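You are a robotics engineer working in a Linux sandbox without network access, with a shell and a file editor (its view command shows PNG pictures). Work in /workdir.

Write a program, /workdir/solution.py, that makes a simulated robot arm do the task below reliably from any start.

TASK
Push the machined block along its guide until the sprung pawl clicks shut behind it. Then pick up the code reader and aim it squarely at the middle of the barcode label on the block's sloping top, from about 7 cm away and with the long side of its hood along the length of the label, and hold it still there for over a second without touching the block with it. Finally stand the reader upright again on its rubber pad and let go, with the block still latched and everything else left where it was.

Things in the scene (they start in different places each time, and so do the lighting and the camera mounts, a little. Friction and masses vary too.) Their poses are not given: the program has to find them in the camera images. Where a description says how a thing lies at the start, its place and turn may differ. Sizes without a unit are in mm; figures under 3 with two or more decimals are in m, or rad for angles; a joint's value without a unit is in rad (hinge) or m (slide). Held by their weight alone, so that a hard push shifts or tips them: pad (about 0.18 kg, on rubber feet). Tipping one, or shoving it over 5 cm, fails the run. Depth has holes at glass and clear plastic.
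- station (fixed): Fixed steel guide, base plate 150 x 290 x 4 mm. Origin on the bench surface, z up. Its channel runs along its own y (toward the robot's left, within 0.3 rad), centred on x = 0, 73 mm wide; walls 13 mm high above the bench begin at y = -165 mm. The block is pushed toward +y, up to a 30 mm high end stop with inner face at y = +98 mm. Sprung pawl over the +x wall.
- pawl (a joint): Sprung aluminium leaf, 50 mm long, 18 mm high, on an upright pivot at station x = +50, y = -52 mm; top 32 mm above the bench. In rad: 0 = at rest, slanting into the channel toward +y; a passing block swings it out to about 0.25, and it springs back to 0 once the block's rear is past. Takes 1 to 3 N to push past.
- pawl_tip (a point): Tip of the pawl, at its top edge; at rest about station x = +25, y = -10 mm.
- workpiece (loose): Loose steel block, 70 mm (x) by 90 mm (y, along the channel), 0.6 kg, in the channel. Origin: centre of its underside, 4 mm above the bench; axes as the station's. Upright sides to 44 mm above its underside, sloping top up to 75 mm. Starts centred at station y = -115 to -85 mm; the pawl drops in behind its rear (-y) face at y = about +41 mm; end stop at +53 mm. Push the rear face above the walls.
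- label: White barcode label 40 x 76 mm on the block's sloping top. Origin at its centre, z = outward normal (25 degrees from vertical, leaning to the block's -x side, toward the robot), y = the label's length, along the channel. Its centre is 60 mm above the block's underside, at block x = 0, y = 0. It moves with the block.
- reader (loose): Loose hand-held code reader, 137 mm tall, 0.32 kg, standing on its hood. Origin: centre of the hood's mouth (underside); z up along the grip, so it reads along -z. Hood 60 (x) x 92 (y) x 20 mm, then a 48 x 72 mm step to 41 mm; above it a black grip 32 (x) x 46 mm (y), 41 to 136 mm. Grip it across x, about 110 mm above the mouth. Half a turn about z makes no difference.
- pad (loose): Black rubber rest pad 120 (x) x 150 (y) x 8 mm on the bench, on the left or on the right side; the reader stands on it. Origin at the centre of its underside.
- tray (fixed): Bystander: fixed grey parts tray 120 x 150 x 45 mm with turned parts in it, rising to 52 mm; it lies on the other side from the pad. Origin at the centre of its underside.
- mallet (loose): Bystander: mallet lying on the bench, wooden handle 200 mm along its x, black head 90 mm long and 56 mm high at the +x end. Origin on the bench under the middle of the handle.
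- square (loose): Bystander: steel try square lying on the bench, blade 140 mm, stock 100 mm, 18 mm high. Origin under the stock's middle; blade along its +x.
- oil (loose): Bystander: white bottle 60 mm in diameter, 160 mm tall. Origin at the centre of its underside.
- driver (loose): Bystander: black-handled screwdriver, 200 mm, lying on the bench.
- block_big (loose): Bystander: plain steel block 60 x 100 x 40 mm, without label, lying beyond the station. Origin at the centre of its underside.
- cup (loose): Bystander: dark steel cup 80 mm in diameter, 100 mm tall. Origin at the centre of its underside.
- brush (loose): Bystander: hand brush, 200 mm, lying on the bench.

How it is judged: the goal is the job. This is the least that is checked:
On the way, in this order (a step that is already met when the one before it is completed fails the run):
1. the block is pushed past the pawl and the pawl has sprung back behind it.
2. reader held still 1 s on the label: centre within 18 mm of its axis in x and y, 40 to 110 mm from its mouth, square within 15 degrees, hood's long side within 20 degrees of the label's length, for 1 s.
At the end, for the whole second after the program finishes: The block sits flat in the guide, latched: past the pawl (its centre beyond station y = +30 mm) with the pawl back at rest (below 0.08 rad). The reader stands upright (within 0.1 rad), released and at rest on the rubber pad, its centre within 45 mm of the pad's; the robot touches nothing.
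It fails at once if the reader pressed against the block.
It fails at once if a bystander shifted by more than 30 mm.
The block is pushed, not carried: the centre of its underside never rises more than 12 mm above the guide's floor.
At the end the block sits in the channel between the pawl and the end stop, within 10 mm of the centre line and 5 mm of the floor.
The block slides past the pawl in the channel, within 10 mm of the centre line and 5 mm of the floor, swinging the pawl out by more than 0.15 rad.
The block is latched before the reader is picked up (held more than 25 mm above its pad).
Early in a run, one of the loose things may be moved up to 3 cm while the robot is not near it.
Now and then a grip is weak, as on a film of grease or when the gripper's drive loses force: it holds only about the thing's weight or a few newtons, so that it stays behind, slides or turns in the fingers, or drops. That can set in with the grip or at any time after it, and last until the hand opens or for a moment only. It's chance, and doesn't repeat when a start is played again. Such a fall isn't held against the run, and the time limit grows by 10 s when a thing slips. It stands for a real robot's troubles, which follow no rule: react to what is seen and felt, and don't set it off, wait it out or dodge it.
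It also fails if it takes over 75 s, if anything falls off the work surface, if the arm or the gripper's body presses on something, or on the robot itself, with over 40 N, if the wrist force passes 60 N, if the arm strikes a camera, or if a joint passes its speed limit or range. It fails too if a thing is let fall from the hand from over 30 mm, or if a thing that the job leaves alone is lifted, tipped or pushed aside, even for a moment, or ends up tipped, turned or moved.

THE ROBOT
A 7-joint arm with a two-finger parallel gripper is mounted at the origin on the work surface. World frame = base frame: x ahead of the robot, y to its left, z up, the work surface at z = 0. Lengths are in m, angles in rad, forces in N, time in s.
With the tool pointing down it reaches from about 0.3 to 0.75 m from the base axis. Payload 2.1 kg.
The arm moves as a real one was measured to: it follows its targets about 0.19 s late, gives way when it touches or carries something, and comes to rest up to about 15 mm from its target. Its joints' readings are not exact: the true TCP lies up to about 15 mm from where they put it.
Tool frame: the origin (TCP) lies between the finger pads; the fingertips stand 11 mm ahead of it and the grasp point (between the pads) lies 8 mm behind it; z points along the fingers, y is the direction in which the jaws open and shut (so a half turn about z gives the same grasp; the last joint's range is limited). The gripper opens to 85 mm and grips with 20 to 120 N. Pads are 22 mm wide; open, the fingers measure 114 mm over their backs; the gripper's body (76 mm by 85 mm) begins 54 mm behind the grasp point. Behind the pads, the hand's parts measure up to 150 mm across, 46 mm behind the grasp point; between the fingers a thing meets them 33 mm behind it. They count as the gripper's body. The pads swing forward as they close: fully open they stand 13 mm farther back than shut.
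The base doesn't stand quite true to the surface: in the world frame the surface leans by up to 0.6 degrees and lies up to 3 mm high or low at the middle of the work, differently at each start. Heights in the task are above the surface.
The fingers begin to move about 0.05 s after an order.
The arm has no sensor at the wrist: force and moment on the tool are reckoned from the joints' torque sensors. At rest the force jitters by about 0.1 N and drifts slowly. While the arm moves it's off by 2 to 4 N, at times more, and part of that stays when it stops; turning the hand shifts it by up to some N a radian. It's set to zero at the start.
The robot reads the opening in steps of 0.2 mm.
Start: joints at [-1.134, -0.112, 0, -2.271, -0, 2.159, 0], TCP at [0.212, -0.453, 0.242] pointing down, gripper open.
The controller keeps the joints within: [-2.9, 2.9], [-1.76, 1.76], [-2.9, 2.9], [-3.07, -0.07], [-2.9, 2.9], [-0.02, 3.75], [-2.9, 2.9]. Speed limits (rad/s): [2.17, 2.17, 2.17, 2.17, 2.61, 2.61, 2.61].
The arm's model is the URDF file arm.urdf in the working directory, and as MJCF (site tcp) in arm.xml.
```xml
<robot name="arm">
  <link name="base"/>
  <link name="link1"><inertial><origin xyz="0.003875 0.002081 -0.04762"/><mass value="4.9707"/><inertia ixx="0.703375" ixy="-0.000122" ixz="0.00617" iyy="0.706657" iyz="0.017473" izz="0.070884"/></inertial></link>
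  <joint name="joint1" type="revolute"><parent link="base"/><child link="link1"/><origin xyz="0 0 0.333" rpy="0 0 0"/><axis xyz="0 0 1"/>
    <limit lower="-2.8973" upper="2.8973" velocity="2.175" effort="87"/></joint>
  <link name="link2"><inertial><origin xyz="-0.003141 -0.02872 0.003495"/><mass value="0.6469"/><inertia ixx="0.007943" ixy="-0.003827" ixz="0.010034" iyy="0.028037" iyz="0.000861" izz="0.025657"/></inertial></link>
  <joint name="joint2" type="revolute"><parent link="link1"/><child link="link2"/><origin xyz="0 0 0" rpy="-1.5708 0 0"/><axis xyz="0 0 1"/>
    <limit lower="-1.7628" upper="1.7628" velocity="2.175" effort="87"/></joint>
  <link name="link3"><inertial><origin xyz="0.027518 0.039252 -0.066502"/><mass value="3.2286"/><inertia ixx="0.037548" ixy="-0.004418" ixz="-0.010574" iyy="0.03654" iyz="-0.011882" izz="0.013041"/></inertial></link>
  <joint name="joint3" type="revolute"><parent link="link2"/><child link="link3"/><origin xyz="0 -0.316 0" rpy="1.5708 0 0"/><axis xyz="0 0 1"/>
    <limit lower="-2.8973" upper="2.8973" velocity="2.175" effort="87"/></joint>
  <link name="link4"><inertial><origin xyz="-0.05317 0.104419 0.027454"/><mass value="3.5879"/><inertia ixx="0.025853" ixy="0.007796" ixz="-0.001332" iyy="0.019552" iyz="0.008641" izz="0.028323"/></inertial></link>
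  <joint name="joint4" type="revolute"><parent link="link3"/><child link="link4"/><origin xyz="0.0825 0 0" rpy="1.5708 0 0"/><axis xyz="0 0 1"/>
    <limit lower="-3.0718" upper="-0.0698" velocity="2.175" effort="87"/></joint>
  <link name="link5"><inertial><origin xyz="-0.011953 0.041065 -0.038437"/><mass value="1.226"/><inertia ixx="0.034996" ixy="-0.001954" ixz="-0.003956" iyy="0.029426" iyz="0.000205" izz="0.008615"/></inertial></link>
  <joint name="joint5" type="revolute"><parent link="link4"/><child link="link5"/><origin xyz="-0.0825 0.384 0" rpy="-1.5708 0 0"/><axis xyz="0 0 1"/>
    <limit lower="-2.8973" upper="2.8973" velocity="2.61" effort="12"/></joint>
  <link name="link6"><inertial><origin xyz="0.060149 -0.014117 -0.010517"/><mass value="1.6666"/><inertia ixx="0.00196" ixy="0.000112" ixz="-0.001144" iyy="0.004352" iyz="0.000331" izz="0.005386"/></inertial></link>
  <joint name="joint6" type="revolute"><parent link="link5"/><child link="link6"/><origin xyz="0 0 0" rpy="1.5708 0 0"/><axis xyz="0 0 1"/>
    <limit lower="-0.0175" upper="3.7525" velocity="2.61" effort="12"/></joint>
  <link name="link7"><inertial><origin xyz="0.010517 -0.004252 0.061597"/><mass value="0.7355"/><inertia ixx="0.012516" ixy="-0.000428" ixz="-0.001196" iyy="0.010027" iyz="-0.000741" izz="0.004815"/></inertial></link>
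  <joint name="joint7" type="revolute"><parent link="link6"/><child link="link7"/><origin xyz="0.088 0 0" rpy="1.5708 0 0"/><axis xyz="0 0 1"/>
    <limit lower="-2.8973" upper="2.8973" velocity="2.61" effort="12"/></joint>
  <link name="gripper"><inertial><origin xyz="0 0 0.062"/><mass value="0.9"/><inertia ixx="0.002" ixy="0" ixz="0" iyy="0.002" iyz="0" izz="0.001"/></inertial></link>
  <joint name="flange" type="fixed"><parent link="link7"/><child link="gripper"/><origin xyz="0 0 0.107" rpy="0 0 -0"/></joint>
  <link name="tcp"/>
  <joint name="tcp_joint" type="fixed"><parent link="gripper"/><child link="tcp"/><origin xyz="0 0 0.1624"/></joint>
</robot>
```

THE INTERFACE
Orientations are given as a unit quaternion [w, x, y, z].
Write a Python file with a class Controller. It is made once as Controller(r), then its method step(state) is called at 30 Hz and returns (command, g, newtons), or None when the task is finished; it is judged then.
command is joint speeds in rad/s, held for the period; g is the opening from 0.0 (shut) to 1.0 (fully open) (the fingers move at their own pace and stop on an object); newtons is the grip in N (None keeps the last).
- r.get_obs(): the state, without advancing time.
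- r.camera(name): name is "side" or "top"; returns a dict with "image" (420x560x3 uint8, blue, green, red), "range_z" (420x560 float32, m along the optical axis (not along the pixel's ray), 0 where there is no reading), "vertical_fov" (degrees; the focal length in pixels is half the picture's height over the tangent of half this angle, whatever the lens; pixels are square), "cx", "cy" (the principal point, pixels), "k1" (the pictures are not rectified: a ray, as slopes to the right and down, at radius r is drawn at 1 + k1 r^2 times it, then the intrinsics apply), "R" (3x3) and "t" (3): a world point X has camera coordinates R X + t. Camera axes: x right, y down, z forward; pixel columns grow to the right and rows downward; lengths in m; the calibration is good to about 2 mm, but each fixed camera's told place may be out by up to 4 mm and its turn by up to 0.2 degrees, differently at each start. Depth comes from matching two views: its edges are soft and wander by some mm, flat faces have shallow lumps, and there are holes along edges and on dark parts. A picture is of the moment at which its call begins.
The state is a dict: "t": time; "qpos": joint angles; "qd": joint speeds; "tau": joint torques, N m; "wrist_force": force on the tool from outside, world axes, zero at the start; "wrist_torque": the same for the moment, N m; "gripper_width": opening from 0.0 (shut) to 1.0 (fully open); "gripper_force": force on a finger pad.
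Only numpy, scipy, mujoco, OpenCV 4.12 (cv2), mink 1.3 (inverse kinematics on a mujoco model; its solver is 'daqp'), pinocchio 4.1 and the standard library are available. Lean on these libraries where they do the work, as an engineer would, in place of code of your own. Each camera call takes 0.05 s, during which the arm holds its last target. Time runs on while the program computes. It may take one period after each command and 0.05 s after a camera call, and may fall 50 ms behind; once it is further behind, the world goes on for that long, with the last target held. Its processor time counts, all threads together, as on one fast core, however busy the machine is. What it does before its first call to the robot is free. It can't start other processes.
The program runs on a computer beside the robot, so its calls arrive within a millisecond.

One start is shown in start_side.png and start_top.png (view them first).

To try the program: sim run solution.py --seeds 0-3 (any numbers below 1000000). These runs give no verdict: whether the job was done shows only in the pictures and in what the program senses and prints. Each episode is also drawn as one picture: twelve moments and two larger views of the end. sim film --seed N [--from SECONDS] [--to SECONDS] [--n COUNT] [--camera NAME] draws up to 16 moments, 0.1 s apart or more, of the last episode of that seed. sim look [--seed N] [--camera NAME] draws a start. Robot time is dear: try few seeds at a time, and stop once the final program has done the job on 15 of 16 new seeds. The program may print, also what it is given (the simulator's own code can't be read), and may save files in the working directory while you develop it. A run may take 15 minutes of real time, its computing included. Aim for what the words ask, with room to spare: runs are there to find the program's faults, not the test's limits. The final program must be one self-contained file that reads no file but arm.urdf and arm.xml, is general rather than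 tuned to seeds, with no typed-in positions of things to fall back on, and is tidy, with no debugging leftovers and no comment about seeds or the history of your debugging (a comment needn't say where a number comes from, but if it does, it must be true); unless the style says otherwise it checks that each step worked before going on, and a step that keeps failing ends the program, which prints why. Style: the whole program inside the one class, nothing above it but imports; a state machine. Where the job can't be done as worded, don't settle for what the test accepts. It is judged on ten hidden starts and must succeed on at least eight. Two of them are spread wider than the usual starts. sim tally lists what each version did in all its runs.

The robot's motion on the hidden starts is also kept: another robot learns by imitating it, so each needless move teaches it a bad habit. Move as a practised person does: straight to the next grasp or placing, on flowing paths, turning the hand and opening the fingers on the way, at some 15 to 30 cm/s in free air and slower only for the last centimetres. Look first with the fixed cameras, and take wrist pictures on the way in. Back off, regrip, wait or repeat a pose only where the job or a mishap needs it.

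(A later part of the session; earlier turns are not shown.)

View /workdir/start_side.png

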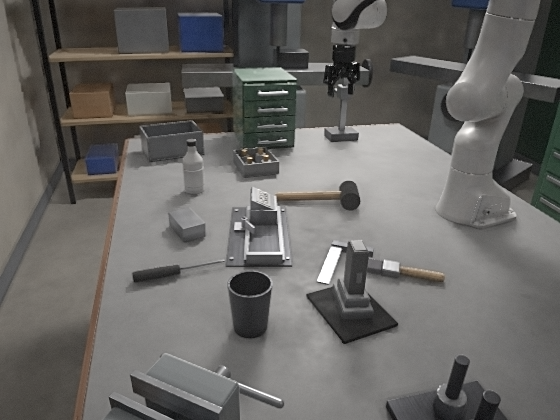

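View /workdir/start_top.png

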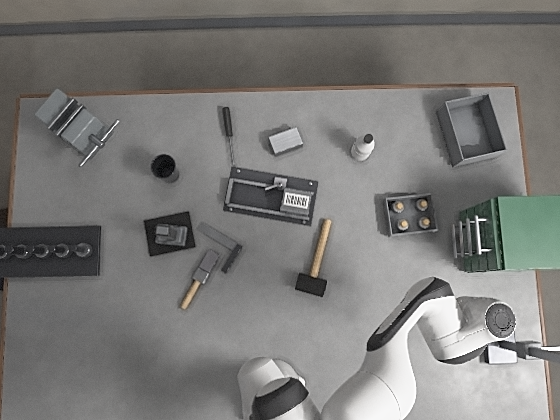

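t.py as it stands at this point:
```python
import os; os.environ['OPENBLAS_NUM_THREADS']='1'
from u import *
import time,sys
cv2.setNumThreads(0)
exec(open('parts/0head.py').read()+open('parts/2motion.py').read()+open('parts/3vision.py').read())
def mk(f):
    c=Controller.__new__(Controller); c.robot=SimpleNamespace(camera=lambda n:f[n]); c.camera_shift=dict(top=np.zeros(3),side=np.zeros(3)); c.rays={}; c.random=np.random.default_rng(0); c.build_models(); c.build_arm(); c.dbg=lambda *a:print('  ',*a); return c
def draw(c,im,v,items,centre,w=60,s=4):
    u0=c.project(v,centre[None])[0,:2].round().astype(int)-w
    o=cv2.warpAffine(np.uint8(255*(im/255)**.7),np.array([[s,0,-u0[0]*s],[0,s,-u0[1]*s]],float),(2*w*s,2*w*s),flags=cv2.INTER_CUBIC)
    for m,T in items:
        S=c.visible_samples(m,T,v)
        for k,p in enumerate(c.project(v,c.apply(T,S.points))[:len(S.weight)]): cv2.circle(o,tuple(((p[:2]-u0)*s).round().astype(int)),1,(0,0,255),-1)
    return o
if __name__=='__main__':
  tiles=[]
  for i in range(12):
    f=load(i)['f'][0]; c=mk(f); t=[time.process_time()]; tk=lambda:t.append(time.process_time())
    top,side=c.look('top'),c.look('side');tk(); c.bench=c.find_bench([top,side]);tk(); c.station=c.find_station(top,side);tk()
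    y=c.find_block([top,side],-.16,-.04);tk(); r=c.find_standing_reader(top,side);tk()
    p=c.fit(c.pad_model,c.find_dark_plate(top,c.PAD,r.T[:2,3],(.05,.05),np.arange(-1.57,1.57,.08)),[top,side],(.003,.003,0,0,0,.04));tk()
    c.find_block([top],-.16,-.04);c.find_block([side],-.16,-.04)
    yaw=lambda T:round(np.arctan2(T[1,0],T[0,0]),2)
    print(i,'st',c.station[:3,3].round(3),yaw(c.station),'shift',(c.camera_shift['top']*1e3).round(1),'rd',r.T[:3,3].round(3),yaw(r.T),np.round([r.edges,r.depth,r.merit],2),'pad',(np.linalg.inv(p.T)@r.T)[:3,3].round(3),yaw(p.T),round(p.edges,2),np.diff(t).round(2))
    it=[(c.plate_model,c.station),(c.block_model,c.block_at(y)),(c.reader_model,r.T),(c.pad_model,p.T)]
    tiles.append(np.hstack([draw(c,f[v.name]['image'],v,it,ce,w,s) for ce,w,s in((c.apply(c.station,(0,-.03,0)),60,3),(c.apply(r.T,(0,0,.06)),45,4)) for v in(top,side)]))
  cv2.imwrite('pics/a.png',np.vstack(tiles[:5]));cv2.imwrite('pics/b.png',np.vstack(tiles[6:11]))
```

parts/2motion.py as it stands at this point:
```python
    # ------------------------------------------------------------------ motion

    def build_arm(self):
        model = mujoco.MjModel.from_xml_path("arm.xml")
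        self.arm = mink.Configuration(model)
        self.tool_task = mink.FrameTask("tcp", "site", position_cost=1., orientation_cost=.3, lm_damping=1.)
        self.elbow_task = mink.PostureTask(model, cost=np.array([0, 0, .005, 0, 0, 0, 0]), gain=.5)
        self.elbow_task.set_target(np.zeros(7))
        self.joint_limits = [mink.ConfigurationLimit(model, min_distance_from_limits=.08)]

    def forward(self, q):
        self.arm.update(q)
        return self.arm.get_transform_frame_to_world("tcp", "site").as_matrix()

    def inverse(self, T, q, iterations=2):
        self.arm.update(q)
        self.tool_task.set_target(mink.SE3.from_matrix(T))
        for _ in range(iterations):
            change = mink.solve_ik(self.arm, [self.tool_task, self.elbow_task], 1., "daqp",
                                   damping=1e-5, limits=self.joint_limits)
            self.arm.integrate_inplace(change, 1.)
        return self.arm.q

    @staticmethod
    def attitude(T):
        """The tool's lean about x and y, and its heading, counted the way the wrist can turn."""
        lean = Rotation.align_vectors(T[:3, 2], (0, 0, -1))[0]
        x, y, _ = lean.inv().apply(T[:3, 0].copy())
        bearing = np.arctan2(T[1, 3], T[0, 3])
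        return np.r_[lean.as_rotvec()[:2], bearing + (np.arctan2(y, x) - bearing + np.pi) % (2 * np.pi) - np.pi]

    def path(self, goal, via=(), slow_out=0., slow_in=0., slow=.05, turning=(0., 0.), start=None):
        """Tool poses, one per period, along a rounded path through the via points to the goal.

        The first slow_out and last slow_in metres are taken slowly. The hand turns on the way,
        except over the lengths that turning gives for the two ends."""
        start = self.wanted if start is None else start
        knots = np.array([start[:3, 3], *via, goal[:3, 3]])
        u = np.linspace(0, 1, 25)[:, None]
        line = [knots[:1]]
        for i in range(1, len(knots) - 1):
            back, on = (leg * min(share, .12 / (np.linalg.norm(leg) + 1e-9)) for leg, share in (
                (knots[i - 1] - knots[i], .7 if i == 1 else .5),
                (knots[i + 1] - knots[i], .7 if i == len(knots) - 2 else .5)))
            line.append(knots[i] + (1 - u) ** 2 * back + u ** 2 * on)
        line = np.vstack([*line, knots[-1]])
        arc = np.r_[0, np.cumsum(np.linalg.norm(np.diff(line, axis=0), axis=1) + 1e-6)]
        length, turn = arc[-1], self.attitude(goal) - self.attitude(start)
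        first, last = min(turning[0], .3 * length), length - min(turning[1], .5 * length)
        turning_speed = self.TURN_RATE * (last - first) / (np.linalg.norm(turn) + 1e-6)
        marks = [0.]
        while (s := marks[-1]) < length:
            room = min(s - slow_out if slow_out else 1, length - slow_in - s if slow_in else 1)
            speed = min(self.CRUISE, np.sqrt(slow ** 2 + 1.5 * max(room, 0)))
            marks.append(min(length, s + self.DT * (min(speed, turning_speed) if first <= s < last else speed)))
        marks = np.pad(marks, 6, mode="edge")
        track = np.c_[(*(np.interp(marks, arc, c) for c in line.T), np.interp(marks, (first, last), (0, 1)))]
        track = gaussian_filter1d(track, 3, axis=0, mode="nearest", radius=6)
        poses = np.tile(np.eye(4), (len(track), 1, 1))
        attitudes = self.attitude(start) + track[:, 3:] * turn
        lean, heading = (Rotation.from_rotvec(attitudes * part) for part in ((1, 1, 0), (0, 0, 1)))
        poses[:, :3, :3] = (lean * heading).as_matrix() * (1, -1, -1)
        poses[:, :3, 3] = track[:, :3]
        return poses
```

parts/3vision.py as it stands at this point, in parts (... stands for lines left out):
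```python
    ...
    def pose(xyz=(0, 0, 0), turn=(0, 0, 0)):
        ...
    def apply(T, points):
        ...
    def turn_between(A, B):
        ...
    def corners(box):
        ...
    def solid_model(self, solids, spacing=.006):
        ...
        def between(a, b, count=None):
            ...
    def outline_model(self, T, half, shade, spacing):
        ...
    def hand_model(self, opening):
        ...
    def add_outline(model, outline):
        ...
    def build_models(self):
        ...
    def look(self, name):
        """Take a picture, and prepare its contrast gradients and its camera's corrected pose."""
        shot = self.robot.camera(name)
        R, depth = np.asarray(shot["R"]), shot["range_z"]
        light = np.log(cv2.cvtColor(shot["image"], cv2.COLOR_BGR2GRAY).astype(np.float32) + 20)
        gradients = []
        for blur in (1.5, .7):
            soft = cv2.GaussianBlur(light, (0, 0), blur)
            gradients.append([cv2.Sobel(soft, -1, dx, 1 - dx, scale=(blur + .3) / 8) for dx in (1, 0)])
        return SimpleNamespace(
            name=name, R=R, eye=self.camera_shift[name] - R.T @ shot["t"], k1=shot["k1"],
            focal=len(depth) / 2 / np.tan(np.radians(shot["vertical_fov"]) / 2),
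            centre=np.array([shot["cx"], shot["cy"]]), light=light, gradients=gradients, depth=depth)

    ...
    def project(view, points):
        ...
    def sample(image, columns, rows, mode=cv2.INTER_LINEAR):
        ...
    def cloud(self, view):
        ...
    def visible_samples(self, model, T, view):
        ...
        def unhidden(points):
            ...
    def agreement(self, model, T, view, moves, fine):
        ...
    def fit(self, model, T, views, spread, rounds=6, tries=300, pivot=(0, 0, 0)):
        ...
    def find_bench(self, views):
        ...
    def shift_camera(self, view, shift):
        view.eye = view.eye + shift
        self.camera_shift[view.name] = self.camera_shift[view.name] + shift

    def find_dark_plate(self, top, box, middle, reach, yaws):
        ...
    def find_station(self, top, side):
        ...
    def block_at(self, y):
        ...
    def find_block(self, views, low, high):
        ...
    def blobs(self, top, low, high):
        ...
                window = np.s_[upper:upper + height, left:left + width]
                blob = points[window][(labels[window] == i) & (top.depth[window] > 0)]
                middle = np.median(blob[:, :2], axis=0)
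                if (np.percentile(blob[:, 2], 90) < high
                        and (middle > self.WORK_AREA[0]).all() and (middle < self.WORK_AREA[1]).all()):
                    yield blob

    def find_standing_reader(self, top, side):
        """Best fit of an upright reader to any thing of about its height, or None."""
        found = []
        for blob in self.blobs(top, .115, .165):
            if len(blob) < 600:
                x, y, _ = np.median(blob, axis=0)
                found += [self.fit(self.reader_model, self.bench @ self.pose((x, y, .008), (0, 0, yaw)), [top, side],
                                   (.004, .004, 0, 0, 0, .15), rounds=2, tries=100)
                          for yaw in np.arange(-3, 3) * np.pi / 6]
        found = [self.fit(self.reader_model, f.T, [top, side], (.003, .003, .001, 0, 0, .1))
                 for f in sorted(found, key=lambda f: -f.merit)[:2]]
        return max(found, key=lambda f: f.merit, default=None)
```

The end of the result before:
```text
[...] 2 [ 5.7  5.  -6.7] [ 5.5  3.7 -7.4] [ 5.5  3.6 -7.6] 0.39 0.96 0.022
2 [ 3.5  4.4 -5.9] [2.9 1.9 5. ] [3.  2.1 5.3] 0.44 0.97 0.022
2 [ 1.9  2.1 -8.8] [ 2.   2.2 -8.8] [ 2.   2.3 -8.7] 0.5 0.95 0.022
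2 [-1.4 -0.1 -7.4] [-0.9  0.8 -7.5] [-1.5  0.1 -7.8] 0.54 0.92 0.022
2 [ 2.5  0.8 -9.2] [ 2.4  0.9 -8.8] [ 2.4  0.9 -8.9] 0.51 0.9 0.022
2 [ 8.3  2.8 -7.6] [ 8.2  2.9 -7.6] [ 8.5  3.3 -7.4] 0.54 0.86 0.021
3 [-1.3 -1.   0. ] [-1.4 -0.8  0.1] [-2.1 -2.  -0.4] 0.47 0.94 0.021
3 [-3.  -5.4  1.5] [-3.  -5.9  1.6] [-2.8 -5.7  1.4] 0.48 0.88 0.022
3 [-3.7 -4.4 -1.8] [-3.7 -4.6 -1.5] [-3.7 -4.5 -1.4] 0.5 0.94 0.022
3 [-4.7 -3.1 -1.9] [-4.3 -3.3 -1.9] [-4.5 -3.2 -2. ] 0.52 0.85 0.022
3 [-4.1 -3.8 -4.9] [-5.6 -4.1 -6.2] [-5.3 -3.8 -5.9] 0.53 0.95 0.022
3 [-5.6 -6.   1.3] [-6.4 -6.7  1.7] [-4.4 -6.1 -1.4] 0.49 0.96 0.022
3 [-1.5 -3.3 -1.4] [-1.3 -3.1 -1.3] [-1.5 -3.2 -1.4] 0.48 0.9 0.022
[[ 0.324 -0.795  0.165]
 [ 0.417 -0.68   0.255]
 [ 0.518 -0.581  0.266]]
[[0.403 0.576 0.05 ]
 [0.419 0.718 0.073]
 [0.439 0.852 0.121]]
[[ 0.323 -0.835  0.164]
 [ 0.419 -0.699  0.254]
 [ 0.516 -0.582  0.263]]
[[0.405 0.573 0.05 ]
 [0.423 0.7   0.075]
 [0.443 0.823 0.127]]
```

```bash
cd /workdir; ls parts; cat > parts/0head.py <<'E'
import itertools
from collections import Counter
from types import SimpleNamespace

import cv2
import mink
import mujoco
import numpy as np
from scipy.ndimage import gaussian_filter1d
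from scipy.spatial.transform import Rotation


class Controller:
    """Latches the block, reads its label and stands the reader back on its pad.

    A state machine: each state is a generator method that yields one command per period and
    returns the next state. Poses are 4x4 transforms in the world frame; units are m, rad, N and s.
    """

    DT = 1 / 30
    LAG = .2
    CRUISE = .28
    TURN_RATE = 1.4
    JOINT_RATE = 1.7
    GRIP_FORCE = 70.
    ATTEMPTS = 4

    # Solids as boxes (centre, half size) in their own frames.
    READER = (((0, 0, .010), (.030, .046, .010)),
              ((0, 0, .0305), (.024, .036, .0105)),
              ((0, 0, .089), (.016, .023, .048)))
    HAND = (((0, 0, -.070), (.020, .070, .035)),
            ((0, 0, -.112), (.038, .043, .050)),
            ((0, 0, -.260), (.070, .070, .095)))
    PLATE = ((.012, -.030, .002), (.075, .145, .002))
    PAD = ((0, 0, .004), (.060, .075, .004))

    WORK_AREA = ((.15, -.65), (.90, .65))
    SLOPE = np.radians(25)
    BLOCK_HALF_LENGTH = .045
    BLOCK_LATCHED_Y = .043
    BLOCK_STOP_Y = .053
    FINGER_LEAD = .013
    GRASP_HEIGHT = .104
    READ_DISTANCE = .07
    READ_TIME = 1.4
    # The tool pointing down, with its jaws across the x axis.
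    DOWN = np.array([[0., -1, 0, 0], [-1, 0, 0, 0], [0, 0, -1, 0], [0, 0, 0, 1]])
    HALF_TURN = np.diag([-1., -1, 1, 1])
    UP = np.array([0., 0, 1])

E
cat > parts/1states.py <<'E'
    def __init__(self, r):
        cv2.setNumThreads(0)
        self.robot = r
        self.random = np.random.default_rng(0)
        self.camera_shift = {"top": np.zeros(3), "side": np.zeros(3)}
        self.rays = {}
        self.build_models()
        self.build_arm()
        self.opening = 1.
        self.failures = Counter()
        self.activity = self.survey()

    def step(self, state):
        self.sense(state)
        while self.activity:
            try:
                return next(self.activity)
            except StopIteration as end:
                self.activity = end.value and end.value()
        return None

    def retry(self, state, why):
        """Go to a recovery state, unless the same thing has gone wrong too often."""
        self.failures[why] += 1
        if self.failures[why] >= self.ATTEMPTS:
            return self.give_up(why)
        print(f"{self.obs['t']:.1f} s: {why}; trying again")
        return state

    @staticmethod
    def give_up(why):
        print(f"Giving up: {why}")

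    # ------------------------------------------------------------------ states

    def survey(self):
        """Find the bench, the station, the block, the reader, the pad and the hand."""
        self.start_servo()
        views = top, side = self.look("top"), self.look("side")
        self.bench = self.find_bench(views)
        self.station = self.find_station(top, side)
        yield self.servo(self.wanted)
        if self.station is None:
            return self.retry(self.survey, "the station is not to be seen")
        self.block_y = self.find_block(views, -.16, -.04)
        if self.block_y is None:
            return self.retry(self.survey, "the block is not to be seen")
        reader = self.find_standing_reader(views, [np.median(b, axis=0) for b in self.blobs(top, .115, .165)])
        if reader is None or not self.find_pad(views, reader):
            return self.retry(self.survey, "the reader is not to be seen on its pad")
        self.reader = min((reader, reader @ self.HALF_TURN), key=self.wrist_effort)
        self.obstacles = np.vstack(list(self.blobs(top, .09, .3)))
        self.calibrate_hand(side)
        return self.reach_block

    def reach_block(self):
        """Swing the shut fingers down behind the block, checking on the way that it has not moved."""
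        self.opening = 0.
        poses = self.plan_push_approach()
        early, late = self.split(poses, .13)
        yield from self.follow(early)
        seen = self.find_block([self.look("side")], self.block_y - .045, self.block_y + .044)
        if seen is not None and abs(seen - self.block_y) > .012:
            late = self.bend(late, self.pose(self.station[:3, 1] * (seen - self.block_y)) @ late[-1])
            self.block_y = seen
        if (yield from self.follow(late, stop=self.presses(-self.UP, 12))):
            yield from self.withdraw(.1)
            return self.retry(self.reach_block, "the fingers met something behind the block")
        return self.push

    def push(self):
        """Push the block along the channel until the end stop holds it."""
        along = self.station[:3, 1]

        def block_y(tool):
            return (tool - self.station)[:3, 3] @ along + self.FINGER_LEAD + self.BLOCK_HALF_LENGTH

        resisted, jammed = self.presses(along, 9), self.presses(along, 30)

        def stopped():
            near = block_y(self.tool) > self.BLOCK_LATCHED_Y
            return jammed() or (near and resisted() and self.velocity @ along < .01)

        goal = self.pose(along * (self.BLOCK_STOP_Y + .035 - block_y(self.wanted))) @ self.wanted
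        poses = self.path(goal, slow_out=.04, slow_in=.045, slow=.06, cruise=.13)
        if not (yield from self.follow(poses, stop=stopped, contact=along)):
            yield from self.follow([goal] * 10, stop=stopped, contact=along)
        self.block_y = min(block_y(self.tool), self.BLOCK_STOP_Y)
        if self.block_y < self.BLOCK_LATCHED_Y - .01:
            yield from self.withdraw(.1, self.tool[:3, 3] - .02 * along)
            return self.retry(self.reach_block, "the block stuck short of the end stop")
        return self.leave_block

    def leave_block(self):
        """Look at the reader once more, and set a course for it that backs away from the block."""
        views = [self.look("top"), self.look("side")]
        self.update_standing_reader(views)
        behind = self.tool[:3, 3] - .015 * self.station[:3, 1]
        self.departure = [behind + .005 * self.UP, behind + .15 * self.UP]
        yield self.servo(self.wanted, contact=self.station[:3, 1])
        return self.reach_reader

    def reach_reader(self):
        """Bring the open hand around the reader's grip, and see on the way that the block is latched."""
        goal = self.grasp_pose(self.reader)
        poses = self.path(goal, [*self.departure, goal[:3, 3] + .115 * self.UP],
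                          slow_in=.025, slow=.06, turning=(.07, .07))
        self.departure = []
        rising = np.argmax(poses[:, 2, 3] > .1)
        early, late = self.split(poses[rising:], .075)
        yield from self.follow(poses[:rising])
        self.opening = 1.
        yield from self.follow(early)
        side = self.look("side")
        self.calibrate_hand(side)
        self.update_standing_reader([side])
        late = self.bend(late, self.grasp_pose(self.reader))
        if (yield from self.follow(late, stop=self.presses(-self.UP, 9))):
            yield from self.withdraw(.08)
            return self.retry(self.search, "the hand met something on its way to the reader's grip")
        if not self.latched():
            yield from self.withdraw(.1)
            return self.retry(self.reach_block, "the pawl has not shut behind the block")
        return self.grasp

    def grasp(self):
        """Close the fingers on the reader's grip."""
        yield from self.close_fingers()
        if abs(self.width - .032) > .005:
            yield from self.open_fingers()
            yield from self.withdraw(.08)
            return self.retry(self.search, "the fingers did not close on the reader's grip")
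        self.held = self.centred(np.linalg.inv(self.tool) @ self.reader)
        return self.aim

    def aim(self):
        """Lift the reader and carry it to the label, watching that it stays put in the hand."""
        goal = self.aim_pose() @ np.linalg.inv(self.held)
        poses = self.path(goal, [self.over(self.wanted, goal)], slow_out=.01, slow=.08, turning=(.06, .02))
        lifted = np.argmax(poses[:, 2, 3] > poses[0, 2, 3] + .05)
        for part in (poses[:lifted], *self.split(poses[lifted:], .05)):
            yield from self.follow(part)
            self.watch_reader()
        yield from self.settle()
        return self.read

    def read(self):
        for _ in range(3):
            self.watch_reader()
            yield from self.rest(.5)
        self.find_pad([self.look("top")], self.pad)
        return self.put_back

    def put_back(self):
        """Carry the reader back and lower it until the pad takes its weight."""
        goal = self.rest_pose() @ np.linalg.inv(self.held)
        poses = self.path(self.pose(-.02 * self.UP) @ goal, [self.over(goal, self.wanted)],
                          slow_in=.035, slow=.04, turning=(.02, .09))
        early, late = self.split(poses, .08)
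        yield from self.follow(early)
        self.watch_reader()
        late, last = self.split(late, .028)
        yield from self.follow(late)
        yield from self.follow(last, stop=self.presses(-self.UP, 5), contact=self.UP)
        return self.release

    def release(self):
        yield from self.open_fingers()
        yield from self.withdraw(.075)
        self.reader = self.rest_pose()
        print('final', self.update_standing_reader([self.look("side")]), self.latched())

    # ---------------------------------------------------------------- planning

    def grasp_pose(self, reader):
        return reader @ self.pose((0, 0, self.GRASP_HEIGHT)) @ self.DOWN

    def wrist_effort(self, reader):
        """Cost of grasping the reader this way round: the turn needed, and nearness to the wrist's limit."""
        heading = self.attitude(self.grasp_pose(reader))[2]
        wrist = heading - np.arctan2(reader[1, 3], reader[0, 3])
        return abs(heading - self.attitude(self.wanted)[2]) + 100 * max(abs(wrist) - 2.6, 0)

    def like_reader(self, T):
        """The pose T or its half turn, whichever faces the way the reader does."""
        return T if T[:3, 1] @ self.reader[:3, 1] > 0 else T @ self.HALF_TURN

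    def aim_pose(self):
        label = self.block_at(self.block_y) @ self.label_on_block
        return self.like_reader(label @ self.pose((0, 0, self.READ_DISTANCE)))

    def rest_pose(self):
        x, y, _ = self.pad[:3, :3].T @ self.reader[:3, 0]
        return self.pad @ self.pose((0, 0, .008), (0, 0, np.arctan2(y, x)))

    def over(self, low, high):
        """Via point above the low pose, from which the carried reader clears all things up to the high one."""
        line = np.linspace(low[:2, 3], high[:2, 3], 12)
        passed = np.linalg.norm(self.obstacles[:, None, :2] - line, axis=2).min(axis=1) < .09
        passed &= np.linalg.norm(self.obstacles[:, :2] - self.pad[:2, 3], axis=1) > .09
        return np.r_[low[:2, 3], max(high[2, 3] + .015, self.obstacles[passed, 2].max(initial=0) + .16)]

    def clearance(self, T, points, boxes):
        """Least distance from any of the points to a set of boxes at pose T."""
        local = (points - T[:3, 3]) @ T[:3, :3]
        return min(np.linalg.norm(np.maximum(abs(local - c) - h, 0), axis=1).min(initial=1) for c, h in boxes)

    def plan_push_approach(self):
        """Path to behind the block, with the fingertips leading and the hand leaning away from tall things."""
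        behind = (-.003, self.block_y - self.BLOCK_HALF_LENGTH - self.FINGER_LEAD - .022, .040)
        hand = np.linalg.inv(self.station) @ self.like_reader(self.station) @ self.DOWN
        near = self.obstacles[np.linalg.norm(self.obstacles - self.apply(self.station, behind), axis=1) < .25]
        options = []
        for back, sideways in itertools.product((.25, .12), (0, -.2, .2, -.4, .4)):
            goal = self.station @ self.pose(behind, (back, sideways, 0)) @ hand
            room = min(self.clearance(self.pose(rise * self.UP) @ goal, near, self.HAND) for rise in (0, .04))
            options.append((min(room, .05) - .02 * abs(sideways) + .06 * back, goal))
        goal = max(options, key=lambda option: option[0])[1]
        return self.path(goal, [goal[:3, 3] + .17 * self.UP], slow_in=.015, slow=.08, turning=(0, .06))

    # ---------------------------------------------------------------- checking

    def calibrate_hand(self, side):
        """Find the hand in the side picture, and update the joints' and camera's errors (Kalman filter)."""
        found = self.fit(self.hand_model(self.width), self.tool, [side], (.006, .006, .006, 0, 0, 0), rounds=4)
        surprise = (found.T - self.tool)[:3, 3]
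        if found.edges > .35 and np.linalg.norm(surprise) < .025:
            H = self.error_map
            gain = self.doubt @ H.T @ np.linalg.inv(H @ self.doubt @ H.T + .002 ** 2 * np.eye(3))
            self.errors = self.errors + gain @ surprise
            self.doubt = self.doubt - gain @ H @ self.doubt
            self.sense(self.obs)

    def update_standing_reader(self, views):
        """See whether the reader stands where it is thought to; if it stands nearby, take note of that."""
        found = self.fit(self.reader_model, self.reader, views, (.003, .003, .001, 0, 0, .03), rounds=3, tries=150)
        if found.merit > .6 and np.linalg.norm((found.T - self.reader)[:3, 3]) < .006:
            return True
        reader = self.find_standing_reader(views, [self.reader[:3, 3]], doubt=.018)
        if reader is not None:
            self.reader = self.like_reader(reader)
        return reader is not None

    def latched(self):
        """See from above that the block is past the pawl, and that the pawl slants into the channel."""
        top = self.look("top")
        seen = self.find_block([top], self.block_y - .04, self.block_y + .019)
        if seen is None:
            return False
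        self.block_y = seen
        swings = np.linspace(-.1, .35, 19)
        angle, radius = np.meshgrid(swings - np.arctan2(.025, .042), np.linspace(.032, .047, 6), indexing="ij")
        leaf = np.dstack([.050 + radius * np.sin(angle), -.052 + radius * np.cos(angle), .032 + 0 * angle])
        pixels = self.project(top, self.apply(self.station, leaf))
        light = self.sample(top.light, pixels[..., 0], pixels[..., 1]).mean(axis=1)
        self.dbg('pawl', seen, light.round(1))
        return seen > self.BLOCK_LATCHED_Y

    def centred(self, held):
        """The reader's pose in the hand once the jaws have centred it and squared it to their pads."""
        across = held[:3, np.argmax(abs(held[1, :3]))]
        squared = self.pose(turn=np.cross(across * np.sign(across[1]), (0, 1, 0))) @ held
        squared[1, 3] = 0
        return squared

    def watch_reader(self):
        side = self.look("side")
        self.calibrate_hand(side)
        found = self.fit(self.reader_model, self.tool @ self.held, [side], (.003, .003, .006, .08, .015, .015),
                         pivot=(0, 0, .11))
        d = np.linalg.inv(self.tool @ self.held) @ found.T
        self.dbg('held', d[:3, 3] * 1e3, self.turn_between(np.eye(4), d) * 100, round(found.edges, 2), round(found.depth, 2),
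                 'label', (np.linalg.inv(found.T) @ self.block_at(self.block_y) @ self.label_on_block)[:3, 3] * 1e3)

E
python - <<'E'
s=open('parts/2motion.py').read()
s=s.replace('''min_distance_from_limits=.08)]
''','''min_distance_from_limits=.08)]
        # Seven joint offsets and a shift of the cameras' frame, with their covariance.
        self.errors = np.zeros(10)
        self.doubt = np.diag([.006 ** 2] * 7 + [.003 ** 2] * 3)

    def sense(self, obs):
        """Work out the tool's true pose and its velocity from the joint readings."""
        self.obs = obs
        self.width = .085 * obs["gripper_width"]
        self.tool = self.forward(obs["qpos"])
        jacobian = self.tool[:3, :3] @ self.arm.get_frame_jacobian("tcp", "site")[:3]
        self.velocity = jacobian @ obs["qd"]
        self.error_map = np.c_[jacobian, np.eye(3)]
        self.tool[:3, 3] += self.error_map @ self.errors
''')
s=s.replace("slow=.05, turning=(0., 0.), start=None):","slow=.05, cruise=CRUISE, turning=(0., 0.)):").replace("start = self.wanted if start is None else start","start = self.wanted").replace("min(self.CRUISE, np","min(cruise, np")
s=s.replace("np.pad(marks, 6,","np.pad(marks, 3,")
s+='''    @staticmethod
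    def split(poses, distance):
        """Cut a path where the given length of it is left."""
        steps = np.linalg.norm(np.diff(poses[:, :3, 3], axis=0), axis=1)
        cut = np.count_nonzero(np.cumsum(steps[::-1]) > distance)
        return poses[:cut], poses[cut:]

    def bend(self, poses, goal):
        """Ease a path over, during its first half, so that it ends at a new goal."""
        change = self.difference(poses[-1], goal)
        shares = np.sin(np.minimum(np.linspace(np.pi, 0, len(poses), endpoint=False)[::-1], np.pi / 2)) ** 2
        return np.array([self.moved(T, share * change) for T, share in zip(poses, shares)])

    def start_servo(self):
        self.joints = np.array(self.obs["qpos"])
        self.wanted = self.expected = self.forward(self.joints)
        self.trim = np.zeros(6)
        self.bias = np.zeros(6)

    def servo(self, T, contact=None):
        """Command for one period. An integral trim takes out friction and sag, except along a contact."""
        self.wanted = T
        ahead = self.difference(self.expected, T)
        miss = self.difference(self.tool, self.expected)
        self.expected = self.moved(self.expected, ahead * self.DT / self.LAG)
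        unapplied = np.r_[self.error_map @ self.errors, 0, 0, 0] - self.bias
        self.bias += .2 * unapplied
        miss += unapplied
        if contact is not None:
            miss[:3] -= contact * (contact @ miss[:3])
        gain = 2.5 / (1 + (np.linalg.norm(ahead[:3]) / .03) ** 2)
        limit = np.repeat((.02, .08), 3)
        self.trim = np.clip(self.trim + gain * self.DT * miss, -limit, limit)
        speeds = (self.inverse(self.moved(T, self.trim - self.bias), self.joints) - self.joints) / self.DT
        speeds /= max(1, abs(speeds).max() / self.JOINT_RATE)
        self.joints = self.joints + speeds * self.DT
        return speeds, self.opening, self.GRIP_FORCE

    def follow(self, poses, stop=None, contact=None):
        """Run along the poses; returns whether the stop condition cut that short."""
        for T in poses:
            if stop and stop():
                return True
            yield self.servo(T, contact)
        return False

    def presses(self, direction, newtons):
        """Stop condition: the tool presses along the direction this much harder than it does now."""
        before = np.array(self.obs["wrist_force"])
        return lambda: (before - self.obs["wrist_force"]) @ direction > newtons

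    def settle(self):
        """Let the tool catch up with its target."""
        yield from self.follow([self.wanted] * 20, stop=lambda: (
            np.linalg.norm((self.wanted - self.tool)[:3, 3]) < .002 and np.linalg.norm(self.velocity) < .008))

    def rest(self, seconds):
        for _ in range(round(seconds / self.DT)):
            self.expected = self.moved(self.expected, self.difference(self.expected, self.wanted) * self.DT / self.LAG)
            yield np.zeros(7), self.opening, self.GRIP_FORCE

    def withdraw(self, height, via=None):
        """Raise the hand, from where it is or from a via point."""
        goal = self.wanted.copy()
        goal[:3, 3] = (self.tool[:3, 3] if via is None else via) + height * self.UP
        yield from self.follow(self.path(goal, [] if via is None else [via]))

    def close_fingers(self):
        self.opening = 0.
        yield from self.follow([self.wanted] * 15, stop=lambda: self.width < .05)
        for _ in range(15):
            before = self.width
            yield from self.rest(.1)
            if abs(self.width - before) < .0005:
                break

    def open_fingers(self):
        self.opening = 1.
        for _ in range(30):
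            yield from self.rest(self.DT)
            if self.width > .065:
                break

'''
open('parts/2motion.py','w').write(s)
s=open('parts/3vision.py').read()
s=s.replace('''    @staticmethod
    def corners(''','''    def difference(self, A, B):
        """Shift and turn, in world axes, from pose A to pose B."""
        return np.r_[(B - A)[:3, 3], self.turn_between(A, B)]

    def moved(self, T, change):
        result = self.pose(turn=change[3:]) @ T
        result[:3, 3] = T[:3, 3] + change[:3]
        return result

    @staticmethod
    def corners(''')
s=s.replace('''        shot = self.robot.camera(name)
''','''        self.sense(self.robot.get_obs())
        shot = self.robot.camera(name)
''')
s=s[:s.index('    def find_standing_reader')]+'''    def find_standing_reader(self, views, places, doubt=.004):
        """Pose of an upright reader near one of the places, or None."""
        found = [self.fit(self.reader_model, self.bench @ self.pose((x, y, .008), (0, 0, yaw)), views,
                          (doubt, doubt, 0, 0, 0, .15), rounds=2, tries=round(70 + 1e4 * doubt))
                 for x, y, _ in places for yaw in np.arange(-3, 3) * np.pi / 6]
        found = [self.fit(self.reader_model, f.T, views, (.003, .003, .001, 0, 0, .1))
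                 for f in sorted(found, key=lambda f: -f.merit)[:2]]
        best = max(found, key=lambda f: f.merit, default=None)
        return best.T if best and best.merit > .55 else None

    def find_pad(self, views, near):
        """Look for the pad around a pose; returns whether it was found."""
        rough = self.find_dark_plate(views[0], self.PAD, near[:2, 3], (.05, .05), np.arange(-20, 20) * np.pi / 40)
        found = self.fit(self.pad_model, rough, views, (.003, .003, 0, 0, 0, .04))
        if found.edges > .45:
            self.pad = found.T
        return found.edges > .45
'''
open('parts/3vision.py','w').write(s)
E
cat > parts/dev.py <<'E'

import pickle, time, sys
np.set_printoptions(precision=1, suppress=True, linewidth=200, legacy='1.25')
Base = Controller
class Controller(Base):
    def __init__(s, r):
        s.log=[]; s.shots=[]; s.name=None; s.fn='data/r_%d.pkl'%time.time_ns()
        def cam(n):
            c=r.camera(n); s.shots.append((s.name,n,s.obs,c,s.tool,getattr(s,'held',None))); return c
        super().__init__(SimpleNamespace(camera=cam,get_obs=r.get_obs))
    def dbg(s,*a): print('  %.2f'%s.obs['t'],*a)
    def calibrate_hand(s,v):
        super().calibrate_hand(v)
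        if s.name in('survey','reach_reader',None): s.dbg('hand',s.error_map@s.errors*1e3)
    def step(s, st):
        out=super().step(st)
        n=s.activity and s.activity.__name__
        if n!=s.name: s.name=n; s.dbg('->',n,'miss',s.difference(s.wanted,s.tool)*[1e3,1e3,1e3,100,100,100],'F',st['wrist_force'],'w %.1f'%(s.width*1e3),'by %.1f'%(1e3*(getattr(s,'block_y',0) or 0)))
        s.log.append((n,st,s.wanted,s.tool,s.trim))
        if out is None or st['t']>74:
            keep={k:getattr(s,k,None) for k in('station','bench','pad','reader','camera_shift','errors','block_y','obstacles')}
            pickle.dump((s.log,s.shots,keep),open(s.fn,'wb')); print(s.fn); return None
        return out
E
cat > go.sh <<'E'
cat parts/0head.py parts/1states.py parts/2motion.py parts/3vision.py > base.py; cat base.py parts/dev.py $2 > dev.py
sim run dev.py --seeds $1 > o.txt; awk '/^seed/{s=$2+0} /data\/r_/{print "mv",$1,"data/r" s ".pkl"}' o.txt | sh; grep -v data/r_ o.txt
E
sh go.sh 0-2
```

```text
0head.py
2motion.py
3vision.py
probe.py
seed 0: ran (19.74 s, 0.26 s of it while the program computed)
  peaks (forces smoothed over 0.04 s; joint_speed as a share of its limit): {'wrist_N': 8.52, 'joint_speed': 0.31}
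  printed:
      0.05 -> survey miss [-0. -0. -0. -0. -0. -0.] F [0. 0. 0.] w 84.9 by 0.0
      0.20 hand [ 4.   1.6 -4. ]
      0.20 -> reach_block miss [ 2.7  0.6 -4.  -0.1 -0.   0.1] F [-0.2 -0.  -0. ] w 84.9 by -110.0
      3.51 -> push miss [-2.7 -1.6 -0.8  0.6  2.5 -2. ] F [-0.5  1.8 -0.1] w 0.0 by -110.0
      5.99 -> leave_block miss [  3.1 -27.    0.1  -1.   -0.4  -0.5] F [ 2.5 -7.3 -0.6] w -0.0 by 48.5
      6.08 -> reach_reader miss [  2.9 -25.3  -0.2  -1.3  -0.5  -0.7] F [ 2.3 -7.5 -0.6] w -0.0 by 48.5
      8.24 hand [ 1.6  2.2 -4. ]
      9.09 pawl 0.050513163506587966 [4.8 5.1 5.2 5.3 5.3 5.3 5.1 4.9 4.8 4.7 4.7 4.7 4.8 4.8 4.8 4.7 4.6 4.5 4.4]
      9.09 -> grasp miss [-2.6  6.6  4.8  0.6  0.5 -0.7] F [ 0.5 -1.4 -0.3] w 84.9 by 50.5
      9.68 -> aim miss [ 1.6  3.1  2.6 -0.4 -0.7  0.3] F [ 0.  -0.6  0.9] w 31.2 by 50.5
      10.18 held [-1.5 -1.5 -0.6] [3.2 3.7 2.2] 0.55 0.9 label [-32.9 499.9  35.4]
      11.86 held [-2.9 -4.7  2.4] [-1.2  3.  -5. ] 0.59 0.95 label [ 42.8 106.6 -83.4]
      12.21 held [-2.5 -6.8  2.4] [ -1.8   0.8 -10.4] 0.6 0.96 label [ 21.   32.4 -81.8]
      12.93 held [-0.6 -5.9  2.6] [-1.9 -0.4 -6.5] 0.58 0.95 label [  3.3  16.7 -74.2]
      12.93 -> read miss [-1.9 -7.5  0.3  0.1  0.5 -0.8] F [ 0.  -1.1 -3.4] w 31.2 by 50.5
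      13.47 held [-2.1 -6.1  1.9] [-1.   0.4 -2.8] 0.56 0.89 label [  2.7  15.8 -71.5]
      14.03 held [-2.3 -6.8  3. ] [-4.   2.1 -3.3] 0.56 0.91 label [  4.   18.8 -71.9]
      14.57 -> put_back miss [ 1.8 -5.2 -0.6  0.   0.3 -0.7] F [-1.9 -0.6 -2.9] w 31.2 by 50.5
      16.49 held [-1.7  0.2  0.5] [ 4.3  2.3 -2.1] 0.5 0.85 label [-24.1 446.7 -86. ]
      17.48 -> release miss [ 5.1  1.1 11.2  0.4 -0.3  0.5] F [ 0.2 -1.5  2.6] w 31.2 by 50.5
      18.39 pawl 0.05251316350658797 [4.8 5.1 5.2 5.3 5.3 5.3 5.1 4.9 4.8 4.7 4.7 4.7 4.8 4.8 4.8 4.7 4.6 4.5 4.4]
    final True True
      18.39 -> None miss [  6.6  -3.9 -15.4  -1.   -2.    0.2] F [ 1.3 -2.6 -2. ] w 84.9 by 52.5
seed 1: ran (18.08 s, 0.27 s of it while the program computed)
  peaks (forces smoothed over 0.04 s; joint_speed as a share of its limit): {'wrist_N': 9.79, 'joint_speed': 0.33}
  printed:
      0.05 -> survey miss [-0.  0. -0.  0.  0. -0.] F [0. 0. 0.] w 84.9 by 0.0
      0.21 hand [-0.7  5.  -3.7]
      0.21 -> reach_block miss [-2.1  4.2 -3.6 -0.1  0.   0.1] F [-0.1 -0.  -0.1] w 84.9 by -105.0
      2.92 -> push miss [-3.1 -0.7 -0.1  1.3  2.  -1.5] F [-1.5 -0.4 -2.4] w 0.0 by -105.0
      5.50 -> leave_block miss [  6.9 -33.8   1.2  -1.7  -1.2  -0.8] F [ 3.2 -8.8 -0.2] w -0.0 by 48.7
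      5.58 -> reach_reader miss [  6.5 -32.1   1.   -2.1  -1.5  -1.1] F [ 3.7 -9.6 -0.9] w -0.0 by 48.7
      7.42 hand [-2.4  4.6 -5.8]
      8.30 pawl 0.051719434874763034 [4.7 4.9 5.1 5.3 5.4 5.4 5.2 5.  4.8 4.6 4.6 4.7 4.8 4.8 4.9 4.9 4.9 4.8 4.7]
      8.30 -> grasp miss [-0.1  5.   5.   1.1  0.8 -0.4] F [-0.3 -0.5  1.3] w 84.9 by 51.7
      8.88 -> aim miss [1.7 1.1 1.8 0.  0.  0.2] F [-1.4  3.3  3.7] w 31.2 by 51.7
      9.38 held [-1.7 -5.5  2.1] [-6.3  2.9  5. ] 0.52 0.83 label [232.1 330.5  77.9]
      10.70 held [-2.3 -2.5  3.2] [-2.1 -0.4 -0.8] 0.57 0.84 label [ 61.3  94.9 -84.4]
      11.05 held [-3.2 -2.2  2.5] [ 1.2  0.4 -3.8] 0.54 0.87 label [ 22.2  19.7 -76.3]
      11.77 held [-4.3 -4.1  2.6] [-0.2  1.1 -3.6] 0.55 0.84 label [ 11.1   8.5 -75.4]
      11.77 -> read miss [-5.2 -3.9  0.1  0.3  0.3 -0.8] F [-0.7  1.3 -5. ] w 31.2 by 51.7
      12.32 held [-3.1 -3.3  2.7] [-1.1  1.6 -2.5] 0.53 0.9 label [  9.7   8.8 -75.8]
      12.87 held [-4.8 -5.2  3.3] [-2.6  2.1 -1.2] 0.53 0.87 label [ 11.9  11.7 -76. ]
      13.42 -> put_back miss [-4.8 -2.5  0.5  0.2  0.  -0.9] F [-0.9 -0.4 -3.3] w 31.2 by 51.7
      14.93 held [-0.3 -5.7  2.7] [-3.6 -1.  -3.8] 0.54 0.78 label [168.7 313.7 -52.5]
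      15.85 -> release miss [ 5.9 -1.5  9.1  0.5 -0.2 -0.2] F [-6.3  6.2 13.3] w 31.2 by 51.7
      16.73 pawl 0.051719434874763034 [4.7 4.9 5.1 5.3 5.4 5.4 5.2 5.  4.8 4.6 4.6 4.7 4.7 4.8 4.9 4.9 4.9 4.8 4.7]
    final True True
      16.73 -> None miss [  5.4  -4.8 -21.3  -1.2  -1.6   0.1] F [ 1.3 -0.4 -0.7] w 84.9 by 51.7
seed 2: ran (19.41 s, 0.26 s of it while the program computed)
  peaks (forces smoothed over 0.04 s; joint_speed as a share of its limit): {'wrist_N': 10.39, 'joint_speed': 0.53}
  printed:
      0.05 -> survey miss [-0.  0. -0.  0.  0. -0.] F [0. 0. 0.] w 84.9 by 0.0
      0.18 hand [ 7.1  3.  -6.1]
      0.18 -> reach_block miss [ 5.9  2.2 -6.  -0.1  0.  -0.8] F [-0.  -0.3 -0. ] w 84.9 by -96.0
      2.88 -> push miss [-3.7  0.7  2.   1.4  1.   1.5] F [-1.7  0.6 -1.5] w 0.0 by -96.0
      5.29 -> leave_block miss [ -8.1 -26.6   0.4  -1.   -0.   -0.7] F [-4.5 -8.6  1.7] w -0.0 by 50.3
      5.38 -> reach_reader miss [ -7.7 -25.    0.1  -1.2  -0.1  -0.9] F [-6.  -9.8  2.7] w -0.0 by 50.3
      8.01 hand [-0.1  0.9 -6.2]
      8.89 pawl 0.05226385433850424 [4.6 4.8 5.  5.1 5.1 5.  5.  4.7 4.5 4.2 4.4 4.6 4.7 4.8 4.8 4.8 4.8 4.7 4.6]
      8.89 -> grasp miss [ 1.2 -1.9  4.3 -0.6  0.8 -0.8] F [0.2 0.6 0.2] w 84.9 by 52.3
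      9.47 -> aim miss [ 3.4  0.7  3.1  0.  -0.3 -0.3] F [-2.8 -1.6  1.7] w 31.7 by 52.3
      9.97 held [2.9 3.7 1.1] [5.6 0.9 2.8] 0.56 0.95 label [-299.9  396.    27.8]
      11.62 held [ 3.8 -3.5 -0.4] [-4.9 -1.2  1.3] 0.46 0.95 label [-57.5  96.3 -77.3]
      11.97 held [ 2.4 -2.1  0.7] [-1.3 -0.5  2.4] 0.45 0.95 label [-16.2  17.3 -74.1]
      12.69 held [ 2.  -0.8 -0.1] [-0.8 -0.   2.3] 0.44 0.93 label [ -8.    4.6 -72.6]
      12.69 -> read miss [-5.5  3.2 -0.1 -1.   0.3  2. ] F [-2.  -2.2 -2.7] w 31.7 by 52.3
      13.24 held [ 2.  -2.4 -0.3] [-1.9  0.3  1.9] 0.44 0.94 label [ -7.    7.3 -72.5]
      13.79 held [ 1.7 -1.3 -1.2] [-2.2  0.2  1.4] 0.44 0.91 label [ -6.9   6.2 -71.6]
      14.34 -> put_back miss [-4.8  1.5  0.1 -0.6  0.1  1.3] F [-2.3 -1.4 -3.2] w 31.7 by 52.3
      16.23 held [ 4.6  1.  -0.4] [ 1.4 -1.9  0.7] 0.43 0.92 label [-285.1  356.9  -54.9]
      17.18 -> release miss [ 6.3  1.1 10.2 -0.4 -0.1 -0.1] F [-3.4 -2.5  1.6] w 31.7 by 52.3
      18.06 pawl 0.049263854338504234 [4.6 4.8 5.  5.1 5.1 5.  4.9 4.7 4.4 4.2 4.4 4.6 4.7 4.8 4.8 4.9 4.8 4.7 4.6]
    final True True
      18.06 -> None miss [  5.3   5.1 -20.5   1.3  -1.6  -0.1] F [ 0.  -0.8 -1.4] w 84.9 by 49.3
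seed 0 drawn, picture: /workdir/pics/film_18_0.png
seed 1 drawn, picture: /workdir/pics/film_18_1.png
seed 2 drawn, picture: /workdir/pics/film_18_2.png
3 run
```

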